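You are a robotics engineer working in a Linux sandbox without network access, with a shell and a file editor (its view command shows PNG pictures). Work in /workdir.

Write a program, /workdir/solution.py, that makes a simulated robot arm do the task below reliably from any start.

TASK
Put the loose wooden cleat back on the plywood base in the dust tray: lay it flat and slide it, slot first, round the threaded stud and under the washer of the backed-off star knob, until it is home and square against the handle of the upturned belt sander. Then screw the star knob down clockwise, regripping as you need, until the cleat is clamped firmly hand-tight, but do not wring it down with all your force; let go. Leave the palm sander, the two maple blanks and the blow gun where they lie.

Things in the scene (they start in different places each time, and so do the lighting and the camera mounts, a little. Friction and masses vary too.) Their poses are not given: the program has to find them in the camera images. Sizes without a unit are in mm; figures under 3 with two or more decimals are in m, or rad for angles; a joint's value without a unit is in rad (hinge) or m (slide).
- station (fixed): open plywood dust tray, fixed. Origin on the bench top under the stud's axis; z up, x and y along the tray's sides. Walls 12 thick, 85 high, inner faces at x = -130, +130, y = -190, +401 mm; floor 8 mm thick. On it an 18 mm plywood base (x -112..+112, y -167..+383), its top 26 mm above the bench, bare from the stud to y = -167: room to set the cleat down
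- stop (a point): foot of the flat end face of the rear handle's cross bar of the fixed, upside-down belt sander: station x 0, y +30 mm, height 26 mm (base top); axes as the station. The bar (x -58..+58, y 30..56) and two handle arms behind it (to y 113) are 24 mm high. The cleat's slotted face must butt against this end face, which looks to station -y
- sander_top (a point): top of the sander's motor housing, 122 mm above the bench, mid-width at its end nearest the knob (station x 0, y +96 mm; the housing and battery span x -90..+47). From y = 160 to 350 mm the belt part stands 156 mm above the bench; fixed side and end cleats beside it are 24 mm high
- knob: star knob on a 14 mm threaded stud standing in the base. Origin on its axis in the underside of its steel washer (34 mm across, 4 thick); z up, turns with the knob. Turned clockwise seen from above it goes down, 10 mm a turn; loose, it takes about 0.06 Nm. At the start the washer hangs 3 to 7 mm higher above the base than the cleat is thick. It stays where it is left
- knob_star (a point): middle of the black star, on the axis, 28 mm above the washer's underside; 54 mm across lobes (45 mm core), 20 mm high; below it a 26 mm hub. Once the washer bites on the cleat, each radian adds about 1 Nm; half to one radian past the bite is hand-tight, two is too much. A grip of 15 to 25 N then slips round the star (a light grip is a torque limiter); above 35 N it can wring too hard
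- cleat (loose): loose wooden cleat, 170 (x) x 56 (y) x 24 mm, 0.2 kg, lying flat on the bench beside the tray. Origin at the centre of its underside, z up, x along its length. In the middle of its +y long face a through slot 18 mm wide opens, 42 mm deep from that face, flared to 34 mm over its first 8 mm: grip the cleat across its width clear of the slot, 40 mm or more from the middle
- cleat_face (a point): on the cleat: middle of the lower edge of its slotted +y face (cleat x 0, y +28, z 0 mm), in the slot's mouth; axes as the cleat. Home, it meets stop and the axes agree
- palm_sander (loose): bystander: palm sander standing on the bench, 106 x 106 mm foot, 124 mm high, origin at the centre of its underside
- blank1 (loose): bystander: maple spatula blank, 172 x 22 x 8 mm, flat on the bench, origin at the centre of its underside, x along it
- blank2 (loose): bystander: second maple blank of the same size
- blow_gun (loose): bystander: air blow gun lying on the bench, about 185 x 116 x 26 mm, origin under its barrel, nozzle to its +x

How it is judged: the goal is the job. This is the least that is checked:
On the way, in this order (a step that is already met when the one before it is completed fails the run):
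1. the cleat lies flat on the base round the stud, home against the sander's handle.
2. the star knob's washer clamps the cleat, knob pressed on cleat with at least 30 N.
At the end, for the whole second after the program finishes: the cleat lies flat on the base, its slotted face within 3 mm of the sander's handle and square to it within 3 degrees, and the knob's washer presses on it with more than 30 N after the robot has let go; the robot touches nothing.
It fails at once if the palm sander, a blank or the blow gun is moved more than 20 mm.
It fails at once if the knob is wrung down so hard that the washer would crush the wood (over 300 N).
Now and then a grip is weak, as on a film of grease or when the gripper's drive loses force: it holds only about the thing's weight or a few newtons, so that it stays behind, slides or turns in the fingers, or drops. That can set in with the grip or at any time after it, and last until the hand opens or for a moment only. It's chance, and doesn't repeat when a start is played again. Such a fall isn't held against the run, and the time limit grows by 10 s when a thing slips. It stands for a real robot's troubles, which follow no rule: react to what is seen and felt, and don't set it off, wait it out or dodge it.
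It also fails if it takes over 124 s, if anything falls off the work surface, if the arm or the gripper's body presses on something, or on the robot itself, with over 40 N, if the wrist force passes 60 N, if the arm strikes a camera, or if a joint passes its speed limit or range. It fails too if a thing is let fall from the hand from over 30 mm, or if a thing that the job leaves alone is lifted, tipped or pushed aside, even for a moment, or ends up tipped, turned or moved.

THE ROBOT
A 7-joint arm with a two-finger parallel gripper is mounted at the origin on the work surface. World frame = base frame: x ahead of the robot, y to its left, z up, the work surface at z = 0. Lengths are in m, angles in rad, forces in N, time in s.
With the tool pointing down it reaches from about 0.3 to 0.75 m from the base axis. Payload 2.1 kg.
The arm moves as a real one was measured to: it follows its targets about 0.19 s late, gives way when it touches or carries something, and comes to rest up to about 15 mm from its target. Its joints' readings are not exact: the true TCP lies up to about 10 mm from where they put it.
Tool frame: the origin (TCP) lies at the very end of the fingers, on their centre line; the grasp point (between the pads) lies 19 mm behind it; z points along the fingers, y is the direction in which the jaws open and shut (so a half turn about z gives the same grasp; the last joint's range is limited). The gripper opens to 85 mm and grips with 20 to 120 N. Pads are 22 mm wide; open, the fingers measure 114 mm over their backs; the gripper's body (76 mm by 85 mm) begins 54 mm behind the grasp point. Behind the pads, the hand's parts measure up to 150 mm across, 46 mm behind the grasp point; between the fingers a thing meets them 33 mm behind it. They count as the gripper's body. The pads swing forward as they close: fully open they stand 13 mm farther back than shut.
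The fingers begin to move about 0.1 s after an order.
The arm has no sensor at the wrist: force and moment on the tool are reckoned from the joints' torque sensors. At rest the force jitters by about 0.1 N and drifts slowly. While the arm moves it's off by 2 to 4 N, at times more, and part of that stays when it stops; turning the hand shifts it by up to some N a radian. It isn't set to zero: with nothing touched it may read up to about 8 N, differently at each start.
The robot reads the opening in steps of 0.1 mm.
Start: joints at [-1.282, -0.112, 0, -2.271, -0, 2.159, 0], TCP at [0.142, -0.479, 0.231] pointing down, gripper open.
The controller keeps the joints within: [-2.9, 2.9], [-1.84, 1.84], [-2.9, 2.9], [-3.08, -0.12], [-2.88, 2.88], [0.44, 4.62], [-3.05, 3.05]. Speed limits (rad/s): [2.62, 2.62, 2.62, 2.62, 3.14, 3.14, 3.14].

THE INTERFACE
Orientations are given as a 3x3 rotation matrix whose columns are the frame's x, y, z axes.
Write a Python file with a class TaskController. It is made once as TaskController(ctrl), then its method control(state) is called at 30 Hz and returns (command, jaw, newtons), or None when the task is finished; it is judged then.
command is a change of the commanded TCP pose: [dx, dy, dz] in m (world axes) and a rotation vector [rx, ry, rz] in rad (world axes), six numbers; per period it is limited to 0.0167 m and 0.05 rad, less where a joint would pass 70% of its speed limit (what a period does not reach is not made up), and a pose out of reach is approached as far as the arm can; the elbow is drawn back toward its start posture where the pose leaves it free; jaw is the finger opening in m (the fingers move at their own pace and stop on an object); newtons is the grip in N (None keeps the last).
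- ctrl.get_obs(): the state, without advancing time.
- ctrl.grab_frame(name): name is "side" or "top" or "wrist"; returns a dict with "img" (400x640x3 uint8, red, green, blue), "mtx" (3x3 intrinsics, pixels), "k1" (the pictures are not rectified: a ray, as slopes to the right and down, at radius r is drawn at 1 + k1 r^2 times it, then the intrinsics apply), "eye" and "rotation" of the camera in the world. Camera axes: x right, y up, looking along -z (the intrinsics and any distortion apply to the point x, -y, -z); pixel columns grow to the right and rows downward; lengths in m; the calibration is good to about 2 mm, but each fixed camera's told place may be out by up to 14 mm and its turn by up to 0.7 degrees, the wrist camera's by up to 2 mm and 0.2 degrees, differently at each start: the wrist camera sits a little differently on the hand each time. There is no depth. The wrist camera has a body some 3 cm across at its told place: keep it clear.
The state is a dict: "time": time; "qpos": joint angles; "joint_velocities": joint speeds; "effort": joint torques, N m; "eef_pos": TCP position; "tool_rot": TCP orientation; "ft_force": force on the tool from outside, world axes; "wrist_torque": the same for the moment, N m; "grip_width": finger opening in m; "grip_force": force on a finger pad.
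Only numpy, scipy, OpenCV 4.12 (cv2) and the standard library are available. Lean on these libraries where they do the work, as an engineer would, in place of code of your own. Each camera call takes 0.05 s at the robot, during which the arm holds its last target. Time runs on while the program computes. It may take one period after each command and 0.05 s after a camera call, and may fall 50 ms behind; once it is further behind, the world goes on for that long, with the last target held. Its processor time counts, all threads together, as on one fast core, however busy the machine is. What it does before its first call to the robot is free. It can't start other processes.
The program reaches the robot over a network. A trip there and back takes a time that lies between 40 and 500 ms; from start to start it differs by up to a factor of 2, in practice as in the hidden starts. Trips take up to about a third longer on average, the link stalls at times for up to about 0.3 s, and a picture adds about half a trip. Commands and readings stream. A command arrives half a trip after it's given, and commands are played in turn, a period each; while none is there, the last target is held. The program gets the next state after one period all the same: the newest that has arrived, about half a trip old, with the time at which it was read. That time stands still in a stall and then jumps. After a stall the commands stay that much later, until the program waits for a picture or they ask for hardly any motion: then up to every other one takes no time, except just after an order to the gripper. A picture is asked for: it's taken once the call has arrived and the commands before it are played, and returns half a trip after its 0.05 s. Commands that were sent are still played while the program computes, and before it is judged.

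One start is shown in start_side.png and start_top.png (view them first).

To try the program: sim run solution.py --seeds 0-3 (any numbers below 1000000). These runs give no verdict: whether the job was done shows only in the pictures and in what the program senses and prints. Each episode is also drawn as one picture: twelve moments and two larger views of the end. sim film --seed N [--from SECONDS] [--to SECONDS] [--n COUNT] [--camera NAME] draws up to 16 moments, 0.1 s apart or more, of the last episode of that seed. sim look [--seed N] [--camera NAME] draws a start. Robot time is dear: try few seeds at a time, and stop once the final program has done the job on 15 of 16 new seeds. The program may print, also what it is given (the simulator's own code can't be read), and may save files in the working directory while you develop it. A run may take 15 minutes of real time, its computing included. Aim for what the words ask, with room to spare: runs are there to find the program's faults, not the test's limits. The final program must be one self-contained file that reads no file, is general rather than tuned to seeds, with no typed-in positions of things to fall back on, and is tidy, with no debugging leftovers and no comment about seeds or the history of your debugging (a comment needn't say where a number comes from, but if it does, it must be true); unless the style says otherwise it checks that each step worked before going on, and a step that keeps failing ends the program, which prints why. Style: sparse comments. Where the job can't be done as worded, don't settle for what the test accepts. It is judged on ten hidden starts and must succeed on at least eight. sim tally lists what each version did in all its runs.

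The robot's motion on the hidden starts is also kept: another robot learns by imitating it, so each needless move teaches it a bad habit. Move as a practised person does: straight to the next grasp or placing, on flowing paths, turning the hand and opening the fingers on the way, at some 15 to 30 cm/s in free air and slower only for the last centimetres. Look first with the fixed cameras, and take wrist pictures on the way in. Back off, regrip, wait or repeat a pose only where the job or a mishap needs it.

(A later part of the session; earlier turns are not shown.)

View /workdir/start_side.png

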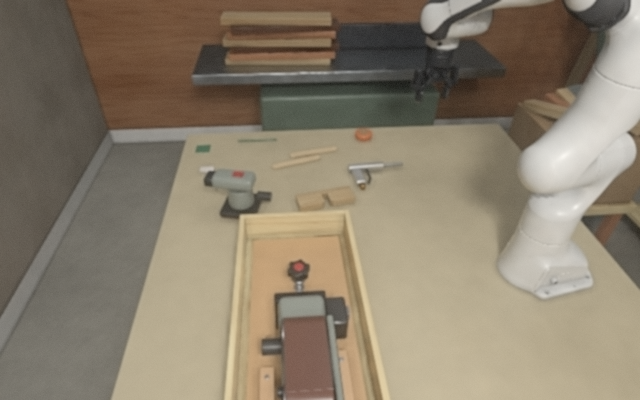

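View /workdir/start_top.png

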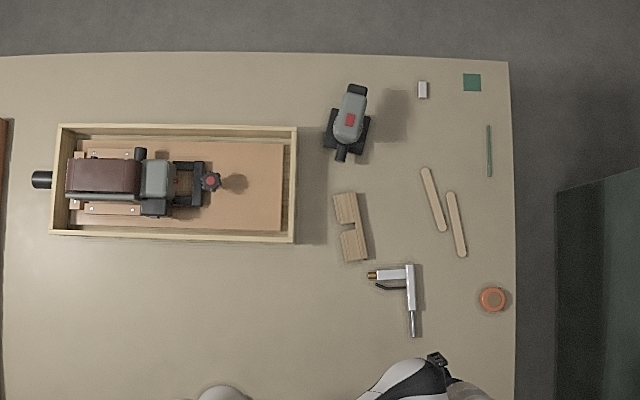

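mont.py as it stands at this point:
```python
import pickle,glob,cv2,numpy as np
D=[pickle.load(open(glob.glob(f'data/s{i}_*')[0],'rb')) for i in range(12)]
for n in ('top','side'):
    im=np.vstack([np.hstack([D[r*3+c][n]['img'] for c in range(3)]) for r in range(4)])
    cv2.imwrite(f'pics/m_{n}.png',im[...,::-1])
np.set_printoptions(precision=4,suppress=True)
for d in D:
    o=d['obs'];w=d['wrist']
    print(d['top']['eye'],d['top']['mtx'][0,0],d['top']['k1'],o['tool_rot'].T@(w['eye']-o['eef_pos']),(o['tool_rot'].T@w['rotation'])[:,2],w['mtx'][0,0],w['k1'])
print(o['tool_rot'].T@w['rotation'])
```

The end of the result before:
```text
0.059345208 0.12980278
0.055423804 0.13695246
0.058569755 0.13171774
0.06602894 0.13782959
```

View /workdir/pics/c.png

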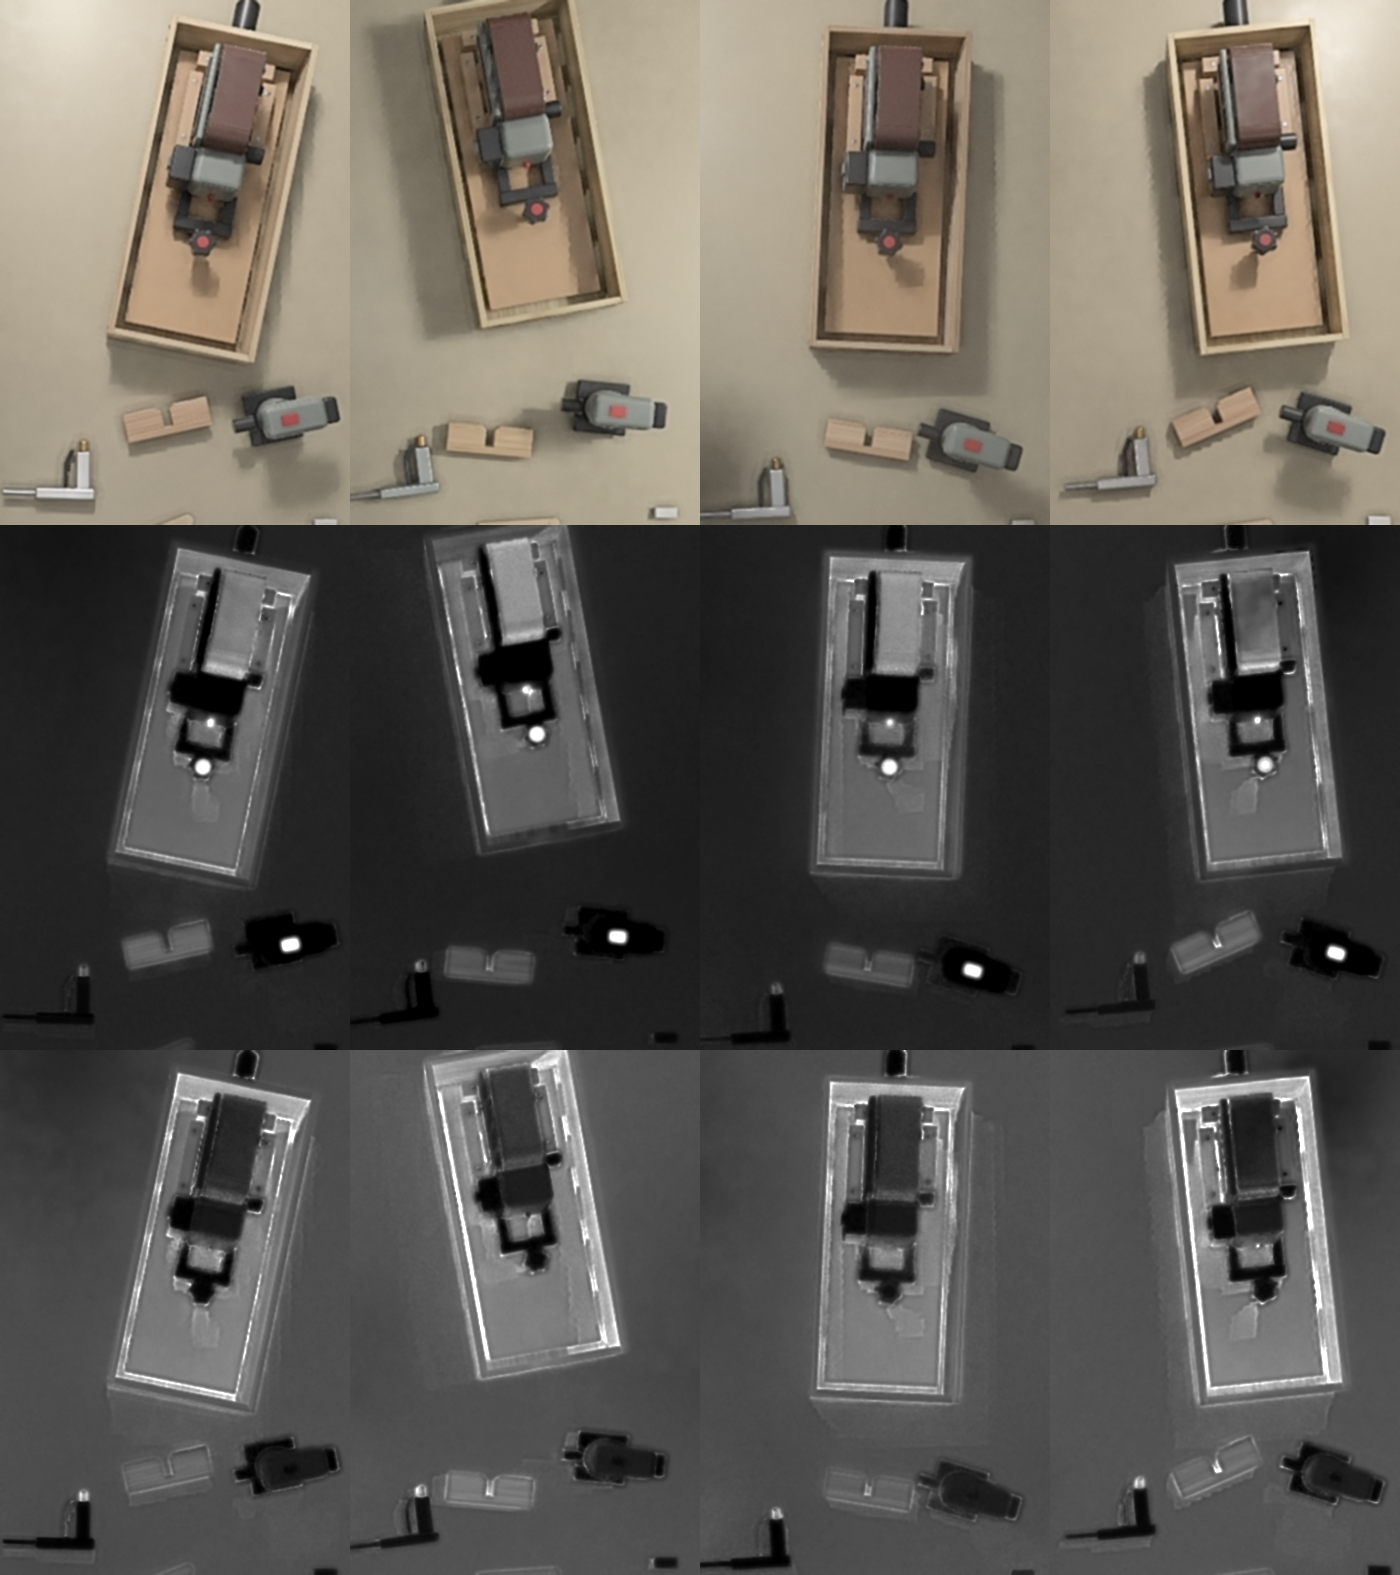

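```bash
cd /workdir; cat > vis.py <<'E'
import cv2
import numpy as np
from scipy.optimize import least_squares
from scipy.spatial.transform import Rotation as Rot

cv2.setNumThreads(1)
BASE_Z, RIM_Z, THICK = 0.026, 0.085, 0.024
CAP_Z = BASE_Z + THICK + 0.005 + 0.038
CLEAT = np.array([(-85, -28), (85, -28), (85, 28), (17, 28), (9, 20), (9, -14),
                  (-9, -14), (-9, 20), (-17, 28), (-85, 28)]) / 1000

def rot_z(yaw):
    return Rot.from_rotvec([0, 0, yaw]).as_matrix()

def rectangle(x0, x1, y0, y1):
    return np.array([(x0, y0), (x1, y0), (x1, y1), (x0, y1)])

def outline(corners, z, step):
    points, tangents = [], []
    for a, b in zip(corners, np.roll(corners, -1, axis=0)):
        length = np.linalg.norm(b - a)
        n = max(1, round(length / step))
        points += [(*(a + (b - a) * (i + 0.5) / n), z) for i in range(n)]
        tangents += [(*((b - a) / length), 0)] * n
    return np.array(points), np.array(tangents)

class View:
    def __init__(self, frame):
        self.eye, self.rot = np.array(frame["eye"]), np.array(frame["rotation"])
        self.mtx, self.k1 = np.array(frame["mtx"]), frame["k1"]
        self.img=frame['img']
        r, g, b = cv2.split(np.log(cv2.GaussianBlur(frame["img"].astype(np.float32), (0, 0), 0.8) + 8))
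        self.light, self.red = g, r - g
        self.colour = cv2.merge([g, 4 * (r - g), 2 * (g - b)])

    def project(self, points):
        c = (points - self.eye) @ self.rot
        xy = c[..., :2] * [1, -1] / np.maximum(-c[..., 2:], 1e-3)
        xy = xy * (1 + self.k1 * np.minimum((xy ** 2).sum(-1, keepdims=True), 2))
        return xy * np.diag(self.mtx)[:2] + self.mtx[:2, 2]

    def on_plane(self, pixels, z):
        xy = cv2.undistortPoints(np.reshape(pixels, (-1, 1, 2)).astype(float), self.mtx,
                                 np.array([self.k1, 0, 0, 0]))[:, 0]
        rays = np.c_[xy[:, 0], -xy[:, 1], -np.ones(len(xy))] @ self.rot.T
        return self.eye + rays * (z - self.eye[2]) / rays[:, 2:]

def sample(image, pixels):
    return cv2.remap(image, pixels.astype(np.float32), None, cv2.INTER_LINEAR, borderMode=cv2.BORDER_REPLICATE)

def edge_profiles(view, points, tangents, reach):
    px = view.project(points)
    along = view.project(points + 1e-3 * tangents) - px
    along /= np.linalg.norm(along, axis=1, keepdims=True) + 1e-9
    normal = along[:, ::-1] * [1, -1]
    steps = np.arange(-reach - 1, reach + 1.1, 0.5)
    grid = px[:, None] + steps[:, None] * normal[:, None]
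    colour = sum(sample(view.colour, grid + s * along[:, None]) for s in (-2, 0, 2)) / 3
    return px, normal, steps[2:-2], colour[:, 4:] - colour[:, :-4]

def find_station(view):
    count, _, stats, centres = cv2.connectedComponentsWithStats((view.red > 0.45).astype(np.uint8))
    rim = [outline(rectangle(-.13 - t, .13 + t, -.19 - t, .401 + t), RIM_Z, 0.03) for t in (0, .012)]
    P, T = (np.vstack(x) for x in zip(*rim))
    best=[]
    for i in range(1, count):
        if not 40 < stats[i, cv2.CC_STAT_AREA] < 200: continue
        cap = view.on_plane(centres[i], CAP_Z)[0] * [1, 1, 0]
        yaws=np.radians(np.arange(-90, 90, 1.0))
        Rs=Rot.from_rotvec(yaws[:,None]*[0,0,1]).as_matrix().transpose(0,2,1)
        d = edge_profiles(view, (cap + P @ Rs).reshape(-1,3), (T @ Rs).reshape(-1,3), 1)[3]
        s=np.minimum(np.linalg.norm(d, axis=2).max(1), 0.2).reshape(len(yaws),-1).mean(1)/.2
        best.append((s.max(), cap, yaws[s.argmax()]))
    best.sort(key=lambda b:-b[0])
    return best

def find_cleat(view):
    mask=(view.red>np.median(view.red)+0.05).astype(np.uint8)
    out=[]
    for c in cv2.findContours(mask,cv2.RETR_EXTERNAL,cv2.CHAIN_APPROX_NONE)[0]:
        if len(c)<80: continue
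        (x,y),(w,h),a=cv2.minAreaRect(view.on_plane(c,THICK)[:,:2].astype('f'))
        if w<h: w,h,a=h,w,a+90
        out.append((abs(w-.17)+abs(h-.056),np.array([x,y,0]),np.radians((a+90)%180-90)))
    return min(out,key=lambda b:b[0])
E
cat > t1.py <<'E'
from vis import *
import pickle,glob,time
np.set_printoptions(precision=3,suppress=True)
for i in range(12):
    d=pickle.load(open(glob.glob(f'data/s{i}_*')[0],'rb'));t=time.time();v=View(d['top'])
    b=find_station(v);print(i,b[0],[round(x[0],2) for x in b[1:]],find_cleat(v),time.time()-t)
E
python3 t1.py
cat vis.py > ex1.py; cat >> ex1.py <<'E'
import pickle
def down(yaw): return rot_z(yaw)@np.diag([1,-1,-1.])
class TaskController:
    def __init__(s,c):
        s.c=c;s.log=[];s.frames=[];s.g=s.run();s.jaw=.085
    def pic(s,n='wrist'):
        f=s.c.grab_frame(n);s.frames.append((n,len(s.log),f));return View(f)
    def go(s,p,yaw,T,w):
        p0,y0=s.p.copy(),s.yaw;n=int(T*30)
        for i in range(1,n+1):
            u=i/n;u=u**3*(10-15*u+6*u*u)
            q=p0+(np.array(p)-p0)*u;y=y0+(yaw-y0)*u
            d=np.r_[q-s.p,0,0,y-s.yaw];s.p,s.yaw=q,y;yield d
        for i in range(int(w*30)): yield np.zeros(6)
    def run(s):
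        s.p=s.st['eef_pos'].copy();R=s.st['tool_rot'];s.yaw=np.arctan2(R[1,0],R[0,0])
        v=s.pic('top');_,S,sy=find_station(v)[0];_,C,cy=find_cleat(v)
        g=C+rot_z(cy)@[.065,0,0]
        yield from s.go(g+[0,0,.15],cy,2.2,1);s.pic()
        yield from s.go(g+[0,0,.09],cy,.8,1);s.pic()
        yield from s.go(g+[0,0,.15],cy,.8,1)
        h=S+rot_z(sy)@[.075,-.075,0]
        yield from s.go(h+[0,0,.15],sy,1.6,1);s.pic()
        yield from s.go(h+[0,0,.11],sy,.8,1);s.pic()
        yield from s.go(h+[0,0,.11]+rot_z(sy)@[0,.04,0],sy,2,1);s.pic()
        yield from s.go(h+[0,0,.15],sy,1,0)
        yield from s.go(S+[0,0,.15],sy+2.7,3.5,1);s.pic()
        yield from s.go(S+[0,0,.15],sy-2.5,7,1);s.pic()
        s.jaw=.056
        yield from s.go(S+[0,0,.15],sy-2.5,.5,1);s.pic()
    def control(s,st):
        s.st=st
        d=next(s.g,None)
        if d is None:
            pickle.dump((s.log,s.frames),open('/workdir/data/ex1.pkl','wb'));return None
        s.log.append(dict(st,p=s.p.copy(),yaw=s.yaw))
        return d,s.jaw,40
E
sim run ex1.py --seeds 6
```

```text
0 (np.float32(0.33748752), array([ 0.758, -0.284,  0.   ]), np.float64(0.5585053606381855)) [] (0.025236379146575914, array([ 0.535, -0.288,  0.   ]), np.float64(0.22894611660447076)) 0.08305239677429199
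1 (np.float32(0.30199322), array([ 0.714, -0.268,  0.   ]), np.float64(0.4363323129985824)) [] (0.01652042174339293, array([ 0.478, -0.329,  0.   ]), np.float64(-0.0702037226536333)) 0.05456852912902832
2 (np.float32(0.2685956), array([ 0.756, -0.298,  0.   ]), np.float64(0.6457718232379019)) [] (0.021778832912445055, array([ 0.524, -0.311,  0.   ]), np.float64(-0.4522929037275363)) 0.050852060317993164
3 (np.float32(0.2706493), array([ 0.731, -0.319,  0.   ]), np.float64(1.3788101090755203)) [] (0.014045100450515734, array([ 0.473, -0.361,  0.   ]), np.float64(-0.34239023765241877)) 0.05505251884460449
4 (np.float32(0.28535008), array([ 0.726, -0.277,  0.   ]), np.float64(1.3788101090755203)) [] (0.01274990642070769, array([ 0.499, -0.353,  0.   ]), np.float64(-0.3425770584028878)) 0.06522893905639648
5 (np.float32(0.34083533), array([ 0.746, -0.296,  0.   ]), np.float64(1.3089969389957472)) [] (0.0062934083640575275, array([ 0.461, -0.354,  0.   ]), np.float64(-0.4556394985323571)) 0.057600975036621094
6 (np.float32(0.28222507), array([ 0.725, -0.332,  0.   ]), np.float64(0.4537856055185257)) [] (0.015266332566738115, array([ 0.538, -0.33 ,  0.   ]), np.float64(-0.16560907186074095)) 0.055882930755615234
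7 (np.float32(0.898379), array([0.578, 0.09 , 0.   ]), np.float64(-0.08726646259971647)) [np.float32(0.27)] (0.020333584189414965, array([ 0.487, -0.299,  0.   ]), np.float64(0.3178230426496286)) 0.09292936325073242
8 (np.float32(0.24517737), array([ 0.738, -0.328,  0.   ]), np.float64(1.2566370614359172)) [] (0.019079480111598955, array([ 0.532, -0.362,  0.   ]), np.float64(-0.13203686368503856)) 0.06149554252624512
9 (np.float32(0.3551918), array([ 0.749, -0.299,  0.   ]), np.float64(0.4014257279586958)) [] (0.02882711941003798, array([ 0.532, -0.283,  0.   ]), np.float64(0.41976082640507795)) 0.052748918533325195
10 (np.float32(0.27455097), array([ 0.746, -0.282,  0.   ]), np.float64(0.4014257279586958)) [] (0.018705066084861742, array([ 0.5  , -0.381,  0.   ]), np.float64(0.3361345388308499)) 0.06145930290222168
11 (np.float32(0.28071177), array([ 0.726, -0.31 ,  0.   ]), np.float64(-0.15707963267948966)) [] (0.018812577962875353, array([ 0.461, -0.29 ,  0.   ]), np.float64(-0.3848422238507724)) 0.06054568290710449
seed 6: ran (35.76 s, 0.05 s of it while the program computed)
  peaks (forces smoothed over 0.04 s; joint_speed as a share of its limit): {'wrist_N': 20.82, 'joint_speed': 0.6}
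seed 6 drawn, picture: /workdir/pics/film_13_6.png
1 run
```

View /workdir/pics/film_13_6.png

```bash
cd /workdir; python3 -c "import matplotlib" ; cat > plot.py <<'E'
import cv2,numpy as np
COL=[(0,0,220),(0,160,0),(220,0,0),(0,160,200),(160,0,160),(160,160,0),(0,0,0)]
def plot(t,panels,fn,W=1700,H=190):
    ims=[]
    for name,Y in panels:
        Y=np.asarray(Y,float).reshape(len(t),-1);im=np.full((H,W,3),255,'u1');lo,hi=np.nanmin(Y),np.nanmax(Y)+1e-9
        X=70+(t-t[0])/(t[-1]-t[0])*(W-80);fy=lambda y:H-15-(y-lo)/(hi-lo)*(H-30)
        st=10**np.floor(np.log10((hi-lo)/2));st*=2 if (hi-lo)/st>8 else 1
        for y in np.arange(np.ceil(lo/st)*st,hi,st):
            cv2.line(im,(70,int(fy(y))),(W,int(fy(y))),(225,)*3);cv2.putText(im,'%.3g'%round(y,6),(2,int(fy(y))+4),0,.4,(0,0,0))
        for s in np.arange(np.ceil(t[0]),t[-1],1):
            x=int(np.interp(s,t,X));cv2.line(im,(x,0),(x,H),(225,)*3);cv2.putText(im,'%d'%s,(x,H-2),0,.35,(0,0,0))
        for k in range(Y.shape[1]): cv2.polylines(im,[np.c_[X,fy(Y[:,k])].astype('i4')],False,COL[k],1,cv2.LINE_AA)
        cv2.putText(im,name,(80,14),0,.5,(0,0,0));ims.append(im)
    cv2.imwrite(fn,np.vstack(ims))
E
cat > a1.py <<'E'
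import pickle;from plot import *;from vis import *
L,F=pickle.load(open('data/ex1.pkl','rb'));g=lambda k:np.array([l[k] for l in L]);t=g('time')
er=Rot.from_matrix(g('tool_rot')@np.array([(rot_z(y)@np.diag([1,-1,-1.])).T for y in g('yaw')])).as_rotvec()
plot(t,[('p',g('eef_pos')),('err mm',np.clip(1000*(g('eef_pos')-g('p')),-30,30)),('rot err',np.clip(er,-.06,.06)),('F',g('ft_force')),('T',np.clip(g('wrist_torque'),-1,1)),('q',g('qpos')),('eff7',g('effort')[:,6]),('dt',np.gradient(t))],'pics/p.png')
cv2.imwrite('pics/w.png',np.vstack([np.hstack([F[1+r*2+c][2]['img'] for c in range(2)]) for r in range(2)])[...,::-1])
E
python3 a1.py
```

View /workdir/pics/p.png

View /workdir/pics/w.png

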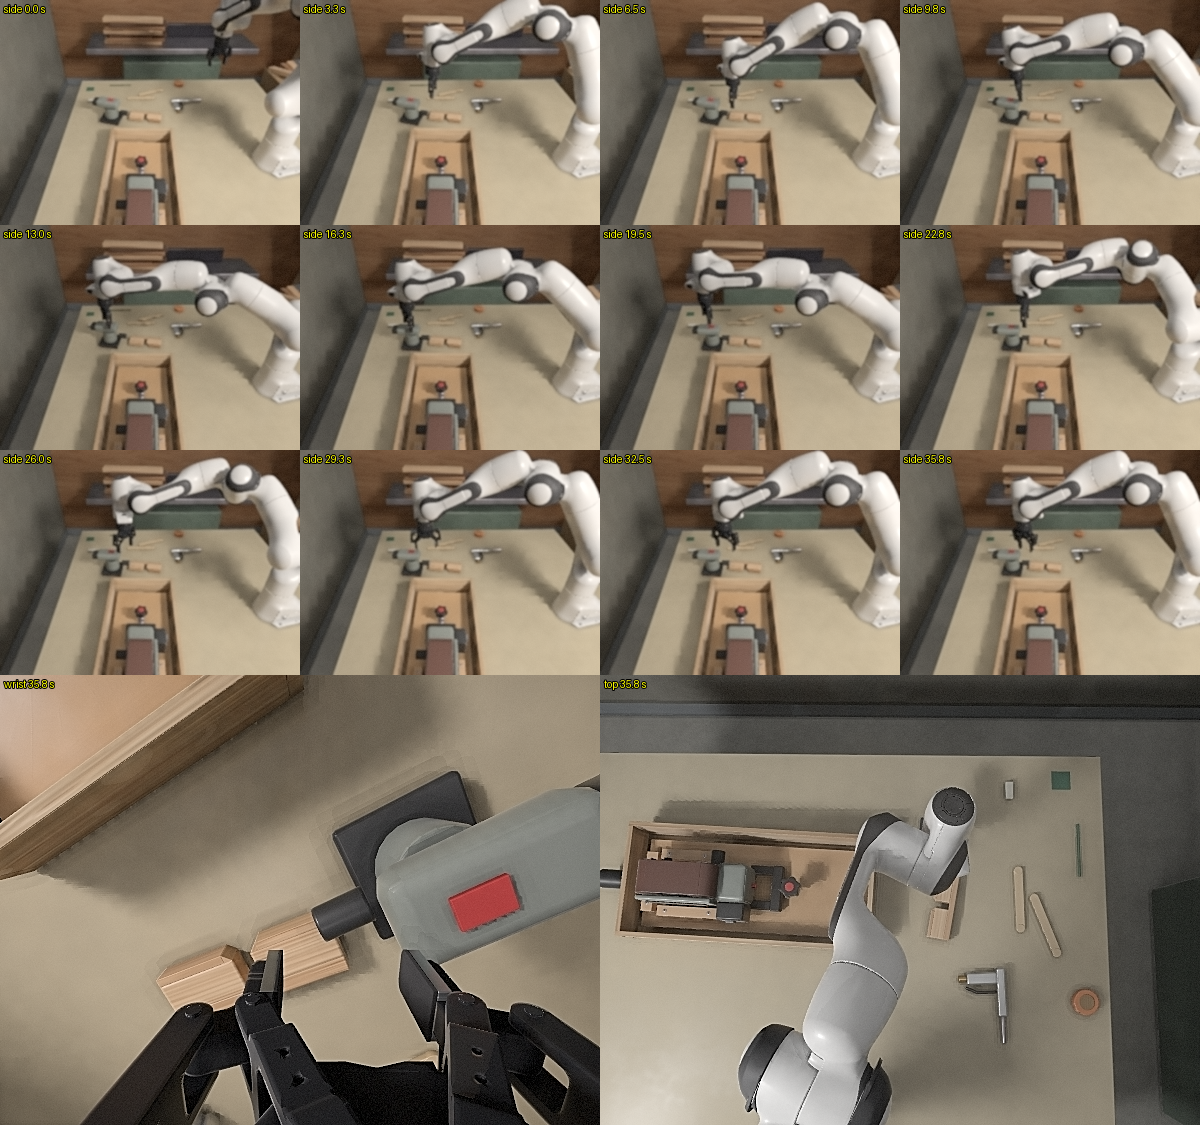

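```text
Traceback (most recent call last):
  File "<string>", line 1, in <module>
    import matplotlib
ModuleNotFoundError: No module named 'matplotlib'
```

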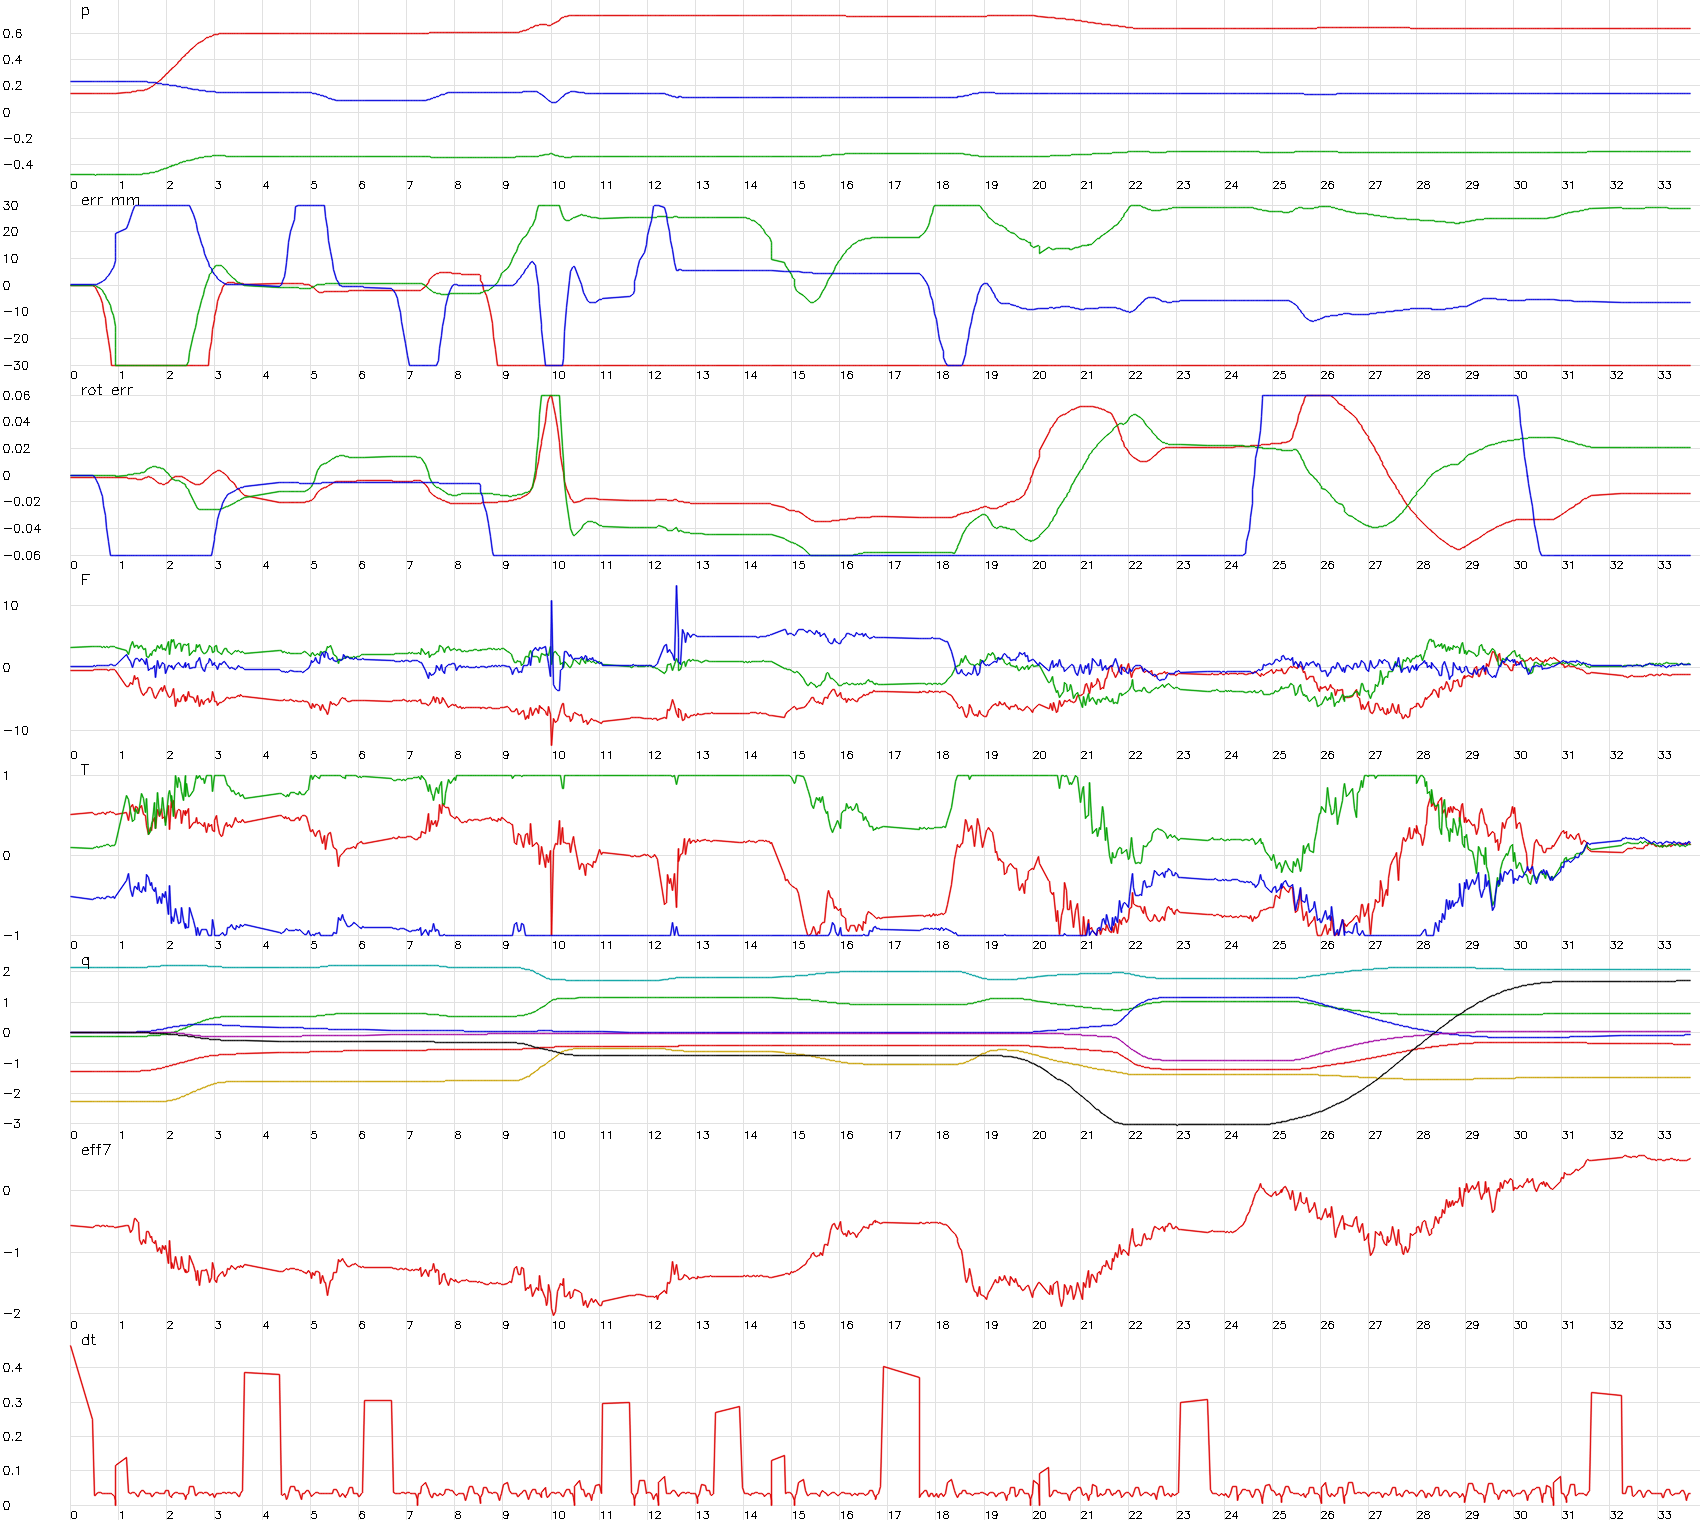

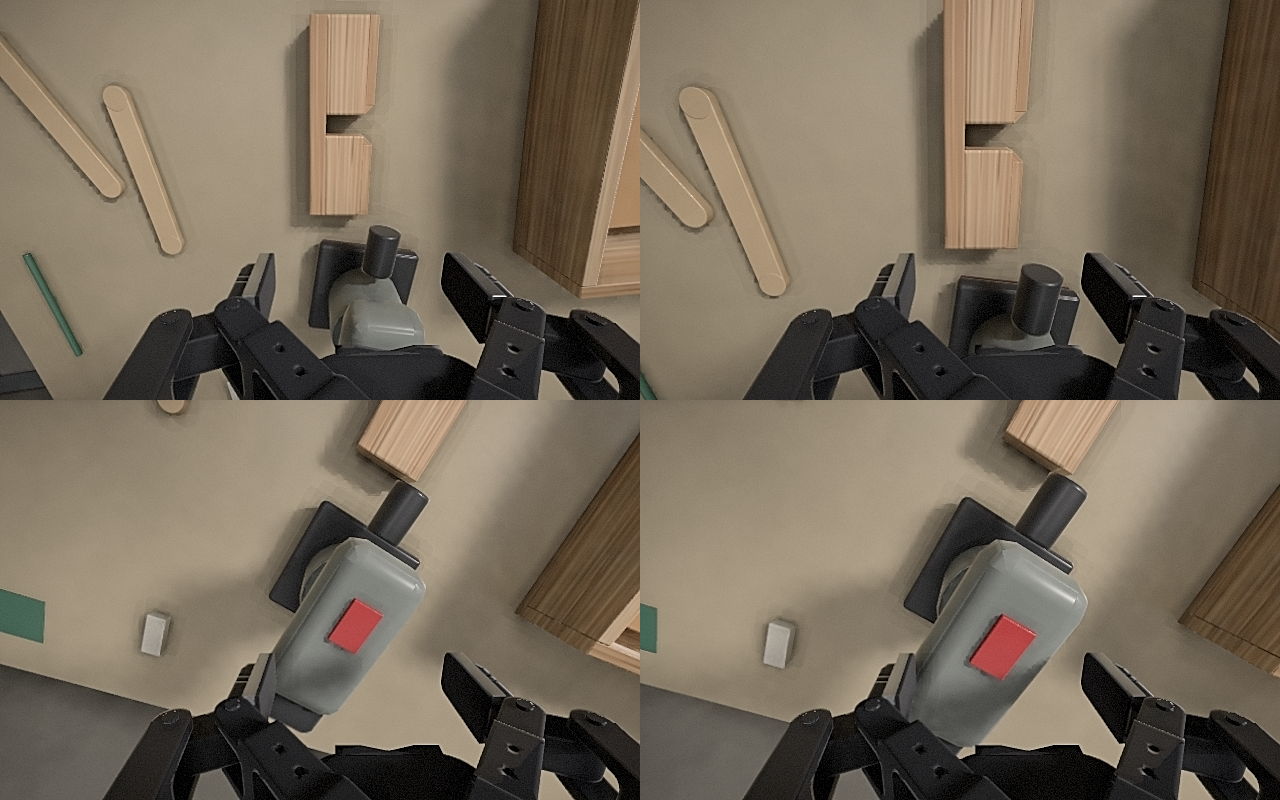

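```bash
cd /workdir; cat > a2.py <<'E'
import pickle;from plot import *;from vis import *
np.set_printoptions(precision=3,suppress=True)
L,F=pickle.load(open('data/ex1.pkl','rb'));g=lambda k:np.array([l[k] for l in L]);t=g('time')
R=g('tool_rot');Ft=np.einsum('nji,nj->ni',R,g('ft_force'));Mt=np.einsum('nji,nj->ni',R,g('wrist_torque'))
m=(t<9)|(t>19)
res=[]
for X in (Mt[:,:2],Ft,np.c_[Ft,Mt[:,:2]]):
    A=np.c_[X,t*0+1];c=np.linalg.lstsq(A[m],Mt[m,2],rcond=None)[0];res.append(Mt[:,2]-A@c);print(c,res[-1][m].std())
A=np.c_[Ft,t*0+1];c=np.linalg.lstsq(A[m],Mt[m],rcond=None)[0];print(c.T)
plot(t,[('Ft',Ft),('Mt',Mt),('eff7+Mz',g('effort')[:,6]+Mt[:,2]),('res',np.array(res).T),('resM',Mt-A@c),('q7',g('qpos')[:,6]),('w',g('grip_width'))],'pics/p.png')
import glob
for i in range(12):
    d=pickle.load(open(glob.glob(f'data/s{i}_*')[0],'rb'));v=View(d['top']);o=d['obs']
    print(cv2.connectedComponentsWithStats((v.red > 0.45).astype(np.uint8))[2][1:,4], o['tool_rot'].T@o['ft_force'],o['tool_rot'].T@o['wrist_torque'])
E
python3 a2.py
```

View /workdir/pics/p.png

```text
[ 0.574 -0.921 -0.046] 0.03863030150605869
[-0.14  -0.104  0.001  0.01 ] 0.025317411588726718
[-0.109 -0.069 -0.002  0.201 -0.218 -0.009] 0.023663186826159234
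[[ 0.011 -0.161  0.137  0.074]
 [ 0.154  0.015  0.111 -0.015]
 [-0.14  -0.104  0.001  0.01 ]]
[74  5 40] [-1.191 -2.453  3.377] [ 0.251 -0.222 -0.068]
[59 38  6] [2.811 1.158 0.864] [-0.018 -0.003  0.017]
[63  3 31] [0.318 0.161 3.173] [ 0.249  0.013 -0.037]
[65 22  6] [-0.199 -1.431 -1.696] [ 0.064  0.047 -0.053]
[67  2 29] [-0.126  4.161  0.941] [-0.605  0.026 -0.199]
[61  2 24  2] [2.123 0.934 0.775] [-0.411  0.741  0.241]
[55 31] [-3.356 -0.505 -0.493] [ 0.005 -0.563  0.533]
[69  2 43] [ 2.113 -0.167 -0.029] [0.043 0.245 0.093]
[74 38  6] [ 0.939  0.377 -2.301] [ 0.131 -0.173  0.015]
[58 12  4] [0.464 1.303 0.585] [ 0.01   0.026 -0.077]
[63 21] [-3.581 -2.797 -2.589] [-0.629  0.072  0.812]
[62  7 15] [-1.968  1.474  2.161] [-0.012 -0.073  0.039]
```

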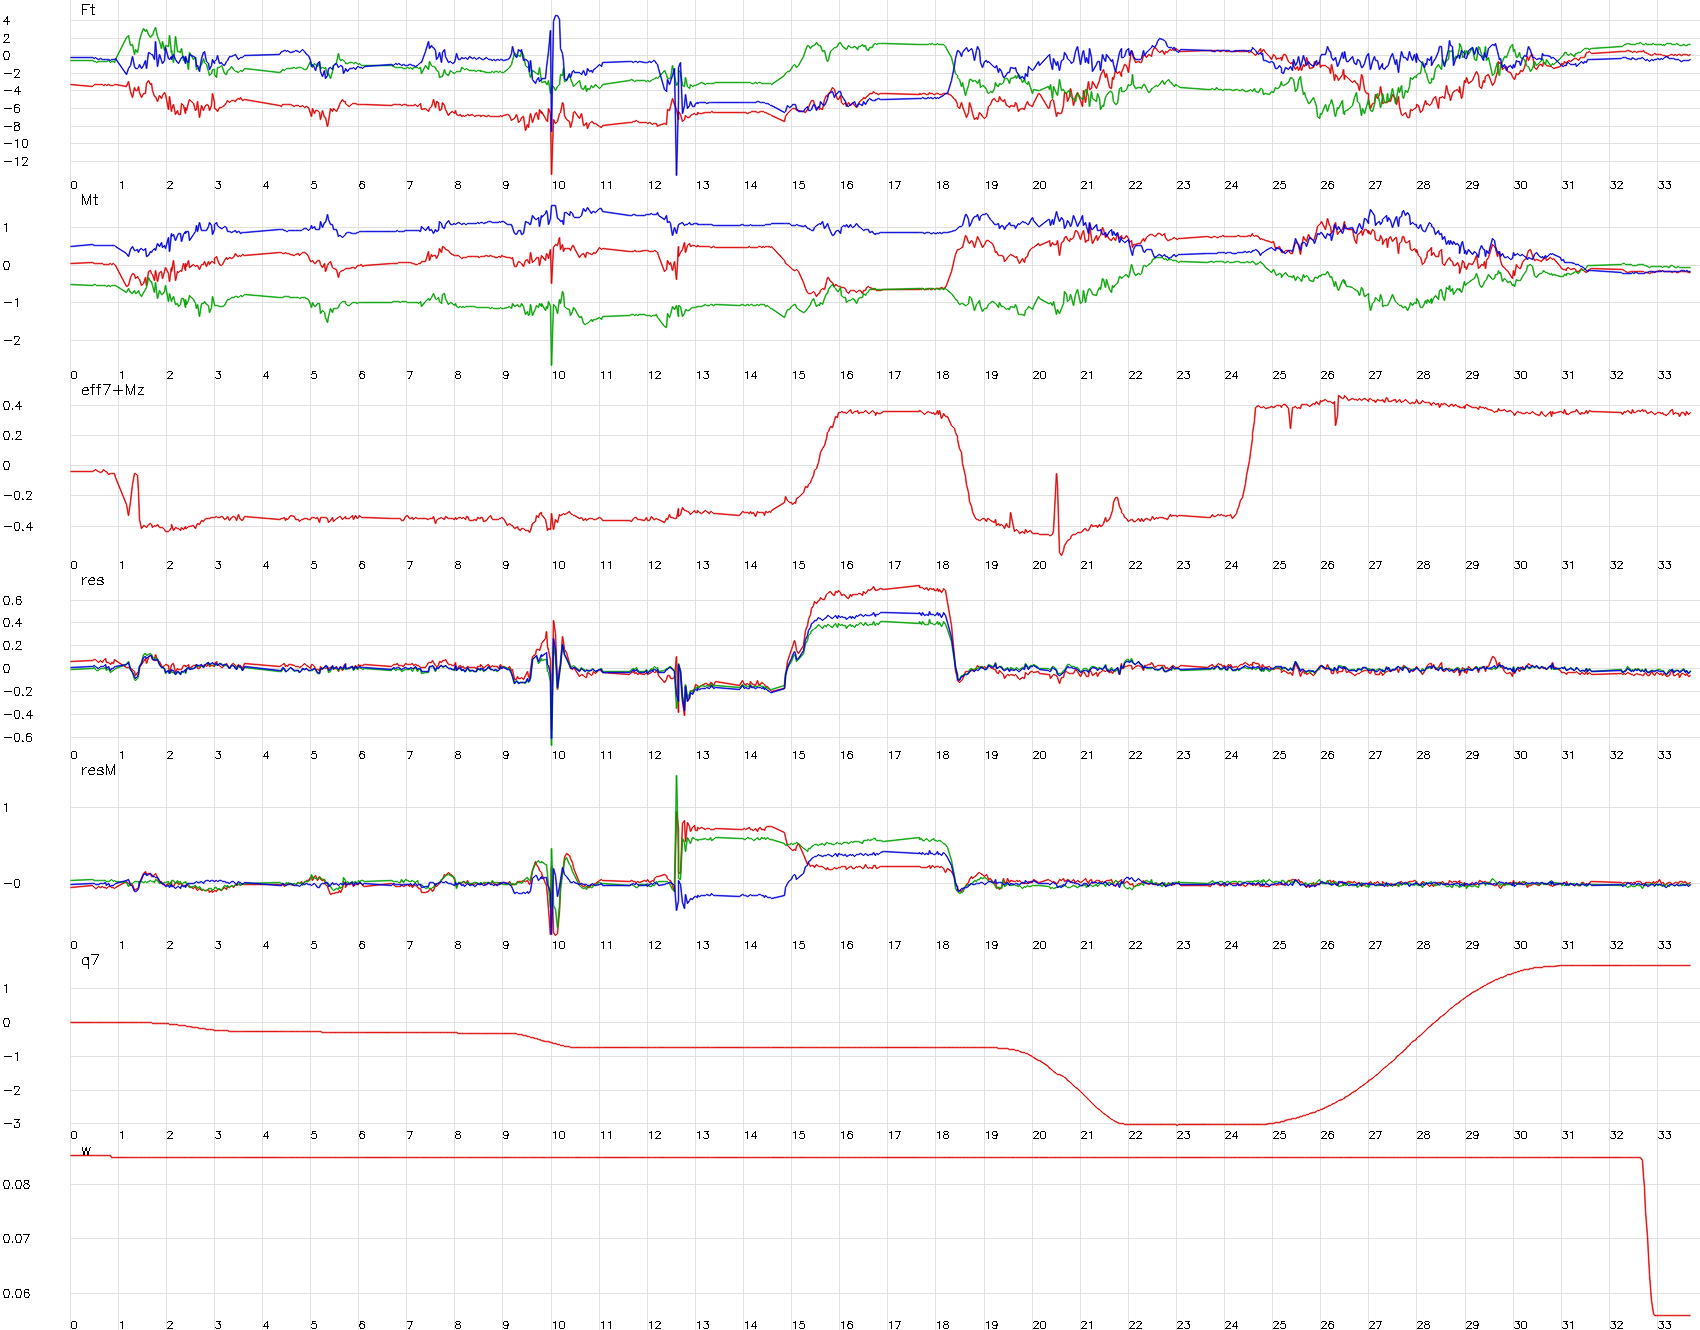

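```bash
cd /workdir; python3 - <<'E'
s=open('vis.py').read()
s=s[:s.index('def find_station')]
s=s.replace('''        self.colour = cv2.merge([g, 4 * (r - g), 2 * (g - b)])
''','''        self.colour = cv2.merge([g, 4 * (r - g), 2 * (g - b)])
        dx, dy = (cv2.Sobel(self.colour, -1, *d, scale=0.25) for d in ((1, 0), (0, 1)))
        ones = np.ones((1, 3))
        tensor = cv2.merge([cv2.transform(t, ones) for t in (dx * dx, dx * dy, dy * dy)])
        tensor /= (tensor[..., :1] + tensor[..., 2:] + 0.1 ** 2)
        self.tensor = cv2.GaussianBlur(tensor, (0, 0), 1.2)
''')
s+='''
def edge_support(view, P, T, poses):
    """poses n x 4"""
    c, s = np.cos(poses[:, 3:]), np.sin(poses[:, 3:])
    turn = lambda v: np.stack([c * v[:, 0] - s * v[:, 1], s * v[:, 0] + c * v[:, 1], 0 * c + v[:, 2]], -1)
    W = turn(P) + poses[:, None, :3]
    px = view.project(W)
    t = view.project(W + 1e-3 * turn(T)) - px
    t /= np.linalg.norm(t, axis=-1, keepdims=True) + 1e-9
    S = cv2.remap(view.tensor, px.astype(np.float32), None, cv2.INTER_LINEAR)
    return ((S[..., 0] - S[..., 2]) * (t[..., 1] ** 2 - t[..., 0] ** 2) - 4 * S[..., 1] * t[..., 0] * t[..., 1]).mean(1)

def find_station(view):
    spot = cv2.GaussianBlur(view.red, (0, 0), 2.5) - cv2.GaussianBlur(view.red, (0, 0), 6)
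    rows, cols = np.nonzero((spot == cv2.dilate(spot, np.ones((15, 15)))) & (spot > 0.05))
    rim = [outline(rectangle(-.13 - t, .13 + t, -.19 - t, .401 + t), RIM_Z, 0.04) for t in (0, .012)]
    P, T = (np.vstack(x) for x in zip(*rim))
    o=np.argsort(-spot[rows,cols])[:5]
    caps = view.on_plane(np.c_[cols, rows][o], CAP_Z)
    poses = np.array([(x, y, 0, a) for x, y, _ in caps for a in np.radians(np.arange(-180, 180, 1.0))])
    s = edge_support(view, P, T, poses)
    b=poses[s.argmax()]
    return s.max(), b[:3], b[3], np.sort(s.reshape(len(caps),-1).max(1))[::-1][1:], spot[rows,cols][o]

def find_cleat(view):
    mask=(view.red>np.median(view.red)+0.05).astype(np.uint8)
    out=[]
    for c in cv2.findContours(mask,cv2.RETR_EXTERNAL,cv2.CHAIN_APPROX_NONE)[0]:
        if len(c)<80: continue
        (x,y),(w,h),a=cv2.minAreaRect(view.on_plane(c,THICK)[:,:2].astype('f'))
        if w<h: w,h,a=h,w,a+90
        out.append((abs(w-.17)+abs(h-.056),np.array([x,y,0]),np.radians((a+90)%180-90)))
    return min(out,key=lambda b:b[0])

def cleat_edges(eye, step=0.006):
    P,T=outline(CLEAT,THICK,step)
    Q,U=outline(CLEAT,0,step)
    seen=(np.einsum('ij,ij->i',np.cross(U,[0,0,1]),eye-Q)>0.01)&((np.abs(Q[:,0])>.02)|(Q[:,1]<-.02))
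    return np.vstack([P,Q[seen]]),np.vstack([T,U[seen]])

def fit_edges(view,P,T,p,R,sigma,reaches=(5,3,2,2)):
    sigma=np.array(sigma);x=np.zeros(6)
    pose=lambda x:(p+x[:3]*sigma[:3],Rot.from_rotvec(x[3:]*sigma[3:]).as_matrix()@R)
    for reach in reaches:
        q,M=pose(x)
        px,n,steps,d=edge_profiles(view,q+P@M.T,T@M.T,reach)
        g=np.linalg.norm(d,axis=2)
        k=(g*np.exp(-.5*(steps/reach)**2))[:,1:-1].argmax(1)+1;i=np.arange(len(k))
        a,b,c=g[i,k-1],g[i,k],g[i,k+1]
        inside=((px>3)&(px<[636,396])).all(1)
        ok=(b>=a)&(b>=c)&(b>.04)&inside
        off=steps[k]+.25*(a-c)/np.minimum(a-2*b+c,-1e-6)
        tgt=px+n*off[:,None]
        def res(x):
            q,M=pose(x);return np.r_[((view.project(q+P[ok]@M.T)-tgt[ok])*n[ok]).sum(1),.5*x]
        r=least_squares(res,x,loss='soft_l1' if reach>2 else 'cauchy',f_scale=.6,max_nfev=8);x=r.x
    e=r.fun[:-6]
    return *pose(x),(np.abs(e)<1).sum()/max(inside.sum(),1),tgt[ok],e

def grid(p,yaw,*axes):
    return np.r_[p,yaw]+np.stack(np.meshgrid(*[np.arange(-r,r+s/2,s) for r,s in axes]),-1).reshape(-1,4)

def refine_cleat(view,p,yaw):
    P,T=outline(CLEAT,THICK,.014)
    G=grid(p,yaw,(.033,.003),(.033,.003),(.006,.006),(.035,.035))
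    b=G[edge_support(view,P,T,G).argmax()];R=rot_z(b[3])
    P,T=cleat_edges((view.eye-b[:3])@R)
    return fit_edges(view,P,T,b[:3],R,[.01,.01,.01,.005,.005,.1])
'''
open('vis.py','w').write(s)
E
cat > t1.py <<'E'
from vis import *
import pickle,glob,time
np.set_printoptions(precision=4,suppress=True)
for i in range(12):
    d=pickle.load(open(glob.glob(f'data/s{i}_*')[0],'rb'));t=time.time();v=View(d['top'])
    print(i,*find_station(v),time.time()-t)
L,F=pickle.load(open('data/ex1.pkl','rb'))
_,C,cy=find_cleat(View(F[0][2]));print(C,cy);ims=[]
for k in (1,2):
    t=time.time();v=View(F[k][2]);t1=time.time();p,R,q,px,e=refine_cleat(v,C,cy);print(p,Rot.from_matrix(R).as_rotvec(),q,e.std(),t1-t,time.time()-t1)
    im=cv2.resize(v.img[:280,220:480,::-1],None,fx=3,fy=3,interpolation=cv2.INTER_CUBIC)
    for u in v.project(p+cleat_edges((v.eye-p)@R)[0]@R.T): cv2.circle(im,tuple(((u-[220,0]+.5)*3).astype(int)),1,(0,255,0),-1)
    ims.append(im)
cv2.imwrite('pics/w.png',np.hstack(ims))
E
OMP_NUM_THREADS=1 python3 t1.py
```

View /workdir/pics/w.png

```text
0 0.6427962568802484 [0.5921 0.0514 0.    ] -0.20943951023931956 [0.3445 0.1202 0.115  0.1145] [0.3335 0.2396 0.1442 0.0966 0.0852] 0.12554264068603516
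1 0.6414119547398649 [0.56   0.1136 0.    ] 0.17453292519943295 [0.419  0.3711 0.0981 0.0739] [0.3023 0.2392 0.1498 0.094  0.0817] 0.09712934494018555
2 0.5408762851799124 [0.5658 0.0558 0.    ] -0.15707963267948966 [0.2875 0.1009 0.0941 0.0792] [0.3143 0.2231 0.1305 0.1029 0.0882] 0.09212851524353027
3 0.5687886098987558 [0.539  0.0391 0.    ] 0.03490658503988659 [0.3845 0.3012 0.1099 0.0927] [0.3192 0.2103 0.1238 0.0947 0.09  ] 0.07788562774658203
4 0.5790459554411302 [0.5989 0.065  0.    ] -0.17453292519943295 [0.3356 0.1223 0.0987 0.0799] [0.3303 0.2235 0.1158 0.0996 0.0953] 0.07908916473388672
5 0.6590497033574669 [0.5955 0.0863 0.    ] -0.08726646259971647 [0.3988 0.295  0.1165 0.0635] [0.322  0.2182 0.1388 0.1082 0.0839] 0.08253002166748047
6 0.6023078464228051 [0.5671 0.0503 0.    ] -0.05235987755982989 [0.2674 0.092  0.0824 0.0318] [0.2813 0.214  0.1027 0.0904 0.0793] 0.09376001358032227
7 0.6682423208240238 [0.5785 0.0915 0.    ] -0.10471975511965978 [0.4321 0.331  0.097  0.0899] [0.33   0.2444 0.123  0.0828 0.0797] 0.08850574493408203
8 0.6065472701731652 [0.5611 0.0934 0.    ] 0.12217304763960307 [0.3171 0.0909 0.0894 0.0872] [0.3318 0.2353 0.1329 0.0871 0.0843] 0.08546042442321777
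9 0.6837468200288985 [0.6149 0.0576 0.    ] 0.10471975511965978 [0.4481 0.3462 0.0923 0.0686] [0.3043 0.173  0.1282 0.092  0.0889] 0.06505084037780762
10 0.6429925251679066 [0.6086 0.0465 0.    ] -0.13962634015954636 [0.3331 0.1164 0.062  0.0483] [0.2998 0.19   0.0928 0.085  0.0783] 0.0938255786895752
11 0.5884074747456999 [0.5249 0.0652 0.    ] -0.17453292519943295 [0.352  0.2732 0.115  0.0848] [0.3125 0.188  0.1406 0.0987 0.097 ] 0.09270715713500977
[ 0.5384 -0.3296  0.    ] -0.16560907186074095
[ 0.5418 -0.333   0.0046] [-0.0018 -0.0005 -0.1758] 0.7471264367816092 0.24349496646569557 0.020389080047607422 0.1148219108581543
[ 0.5419 -0.3319  0.004 ] [-0.0006 -0.0089 -0.176 ] 0.8157894736842105 0.31875368319938124 0.03900575637817383 0.13466525077819824
```

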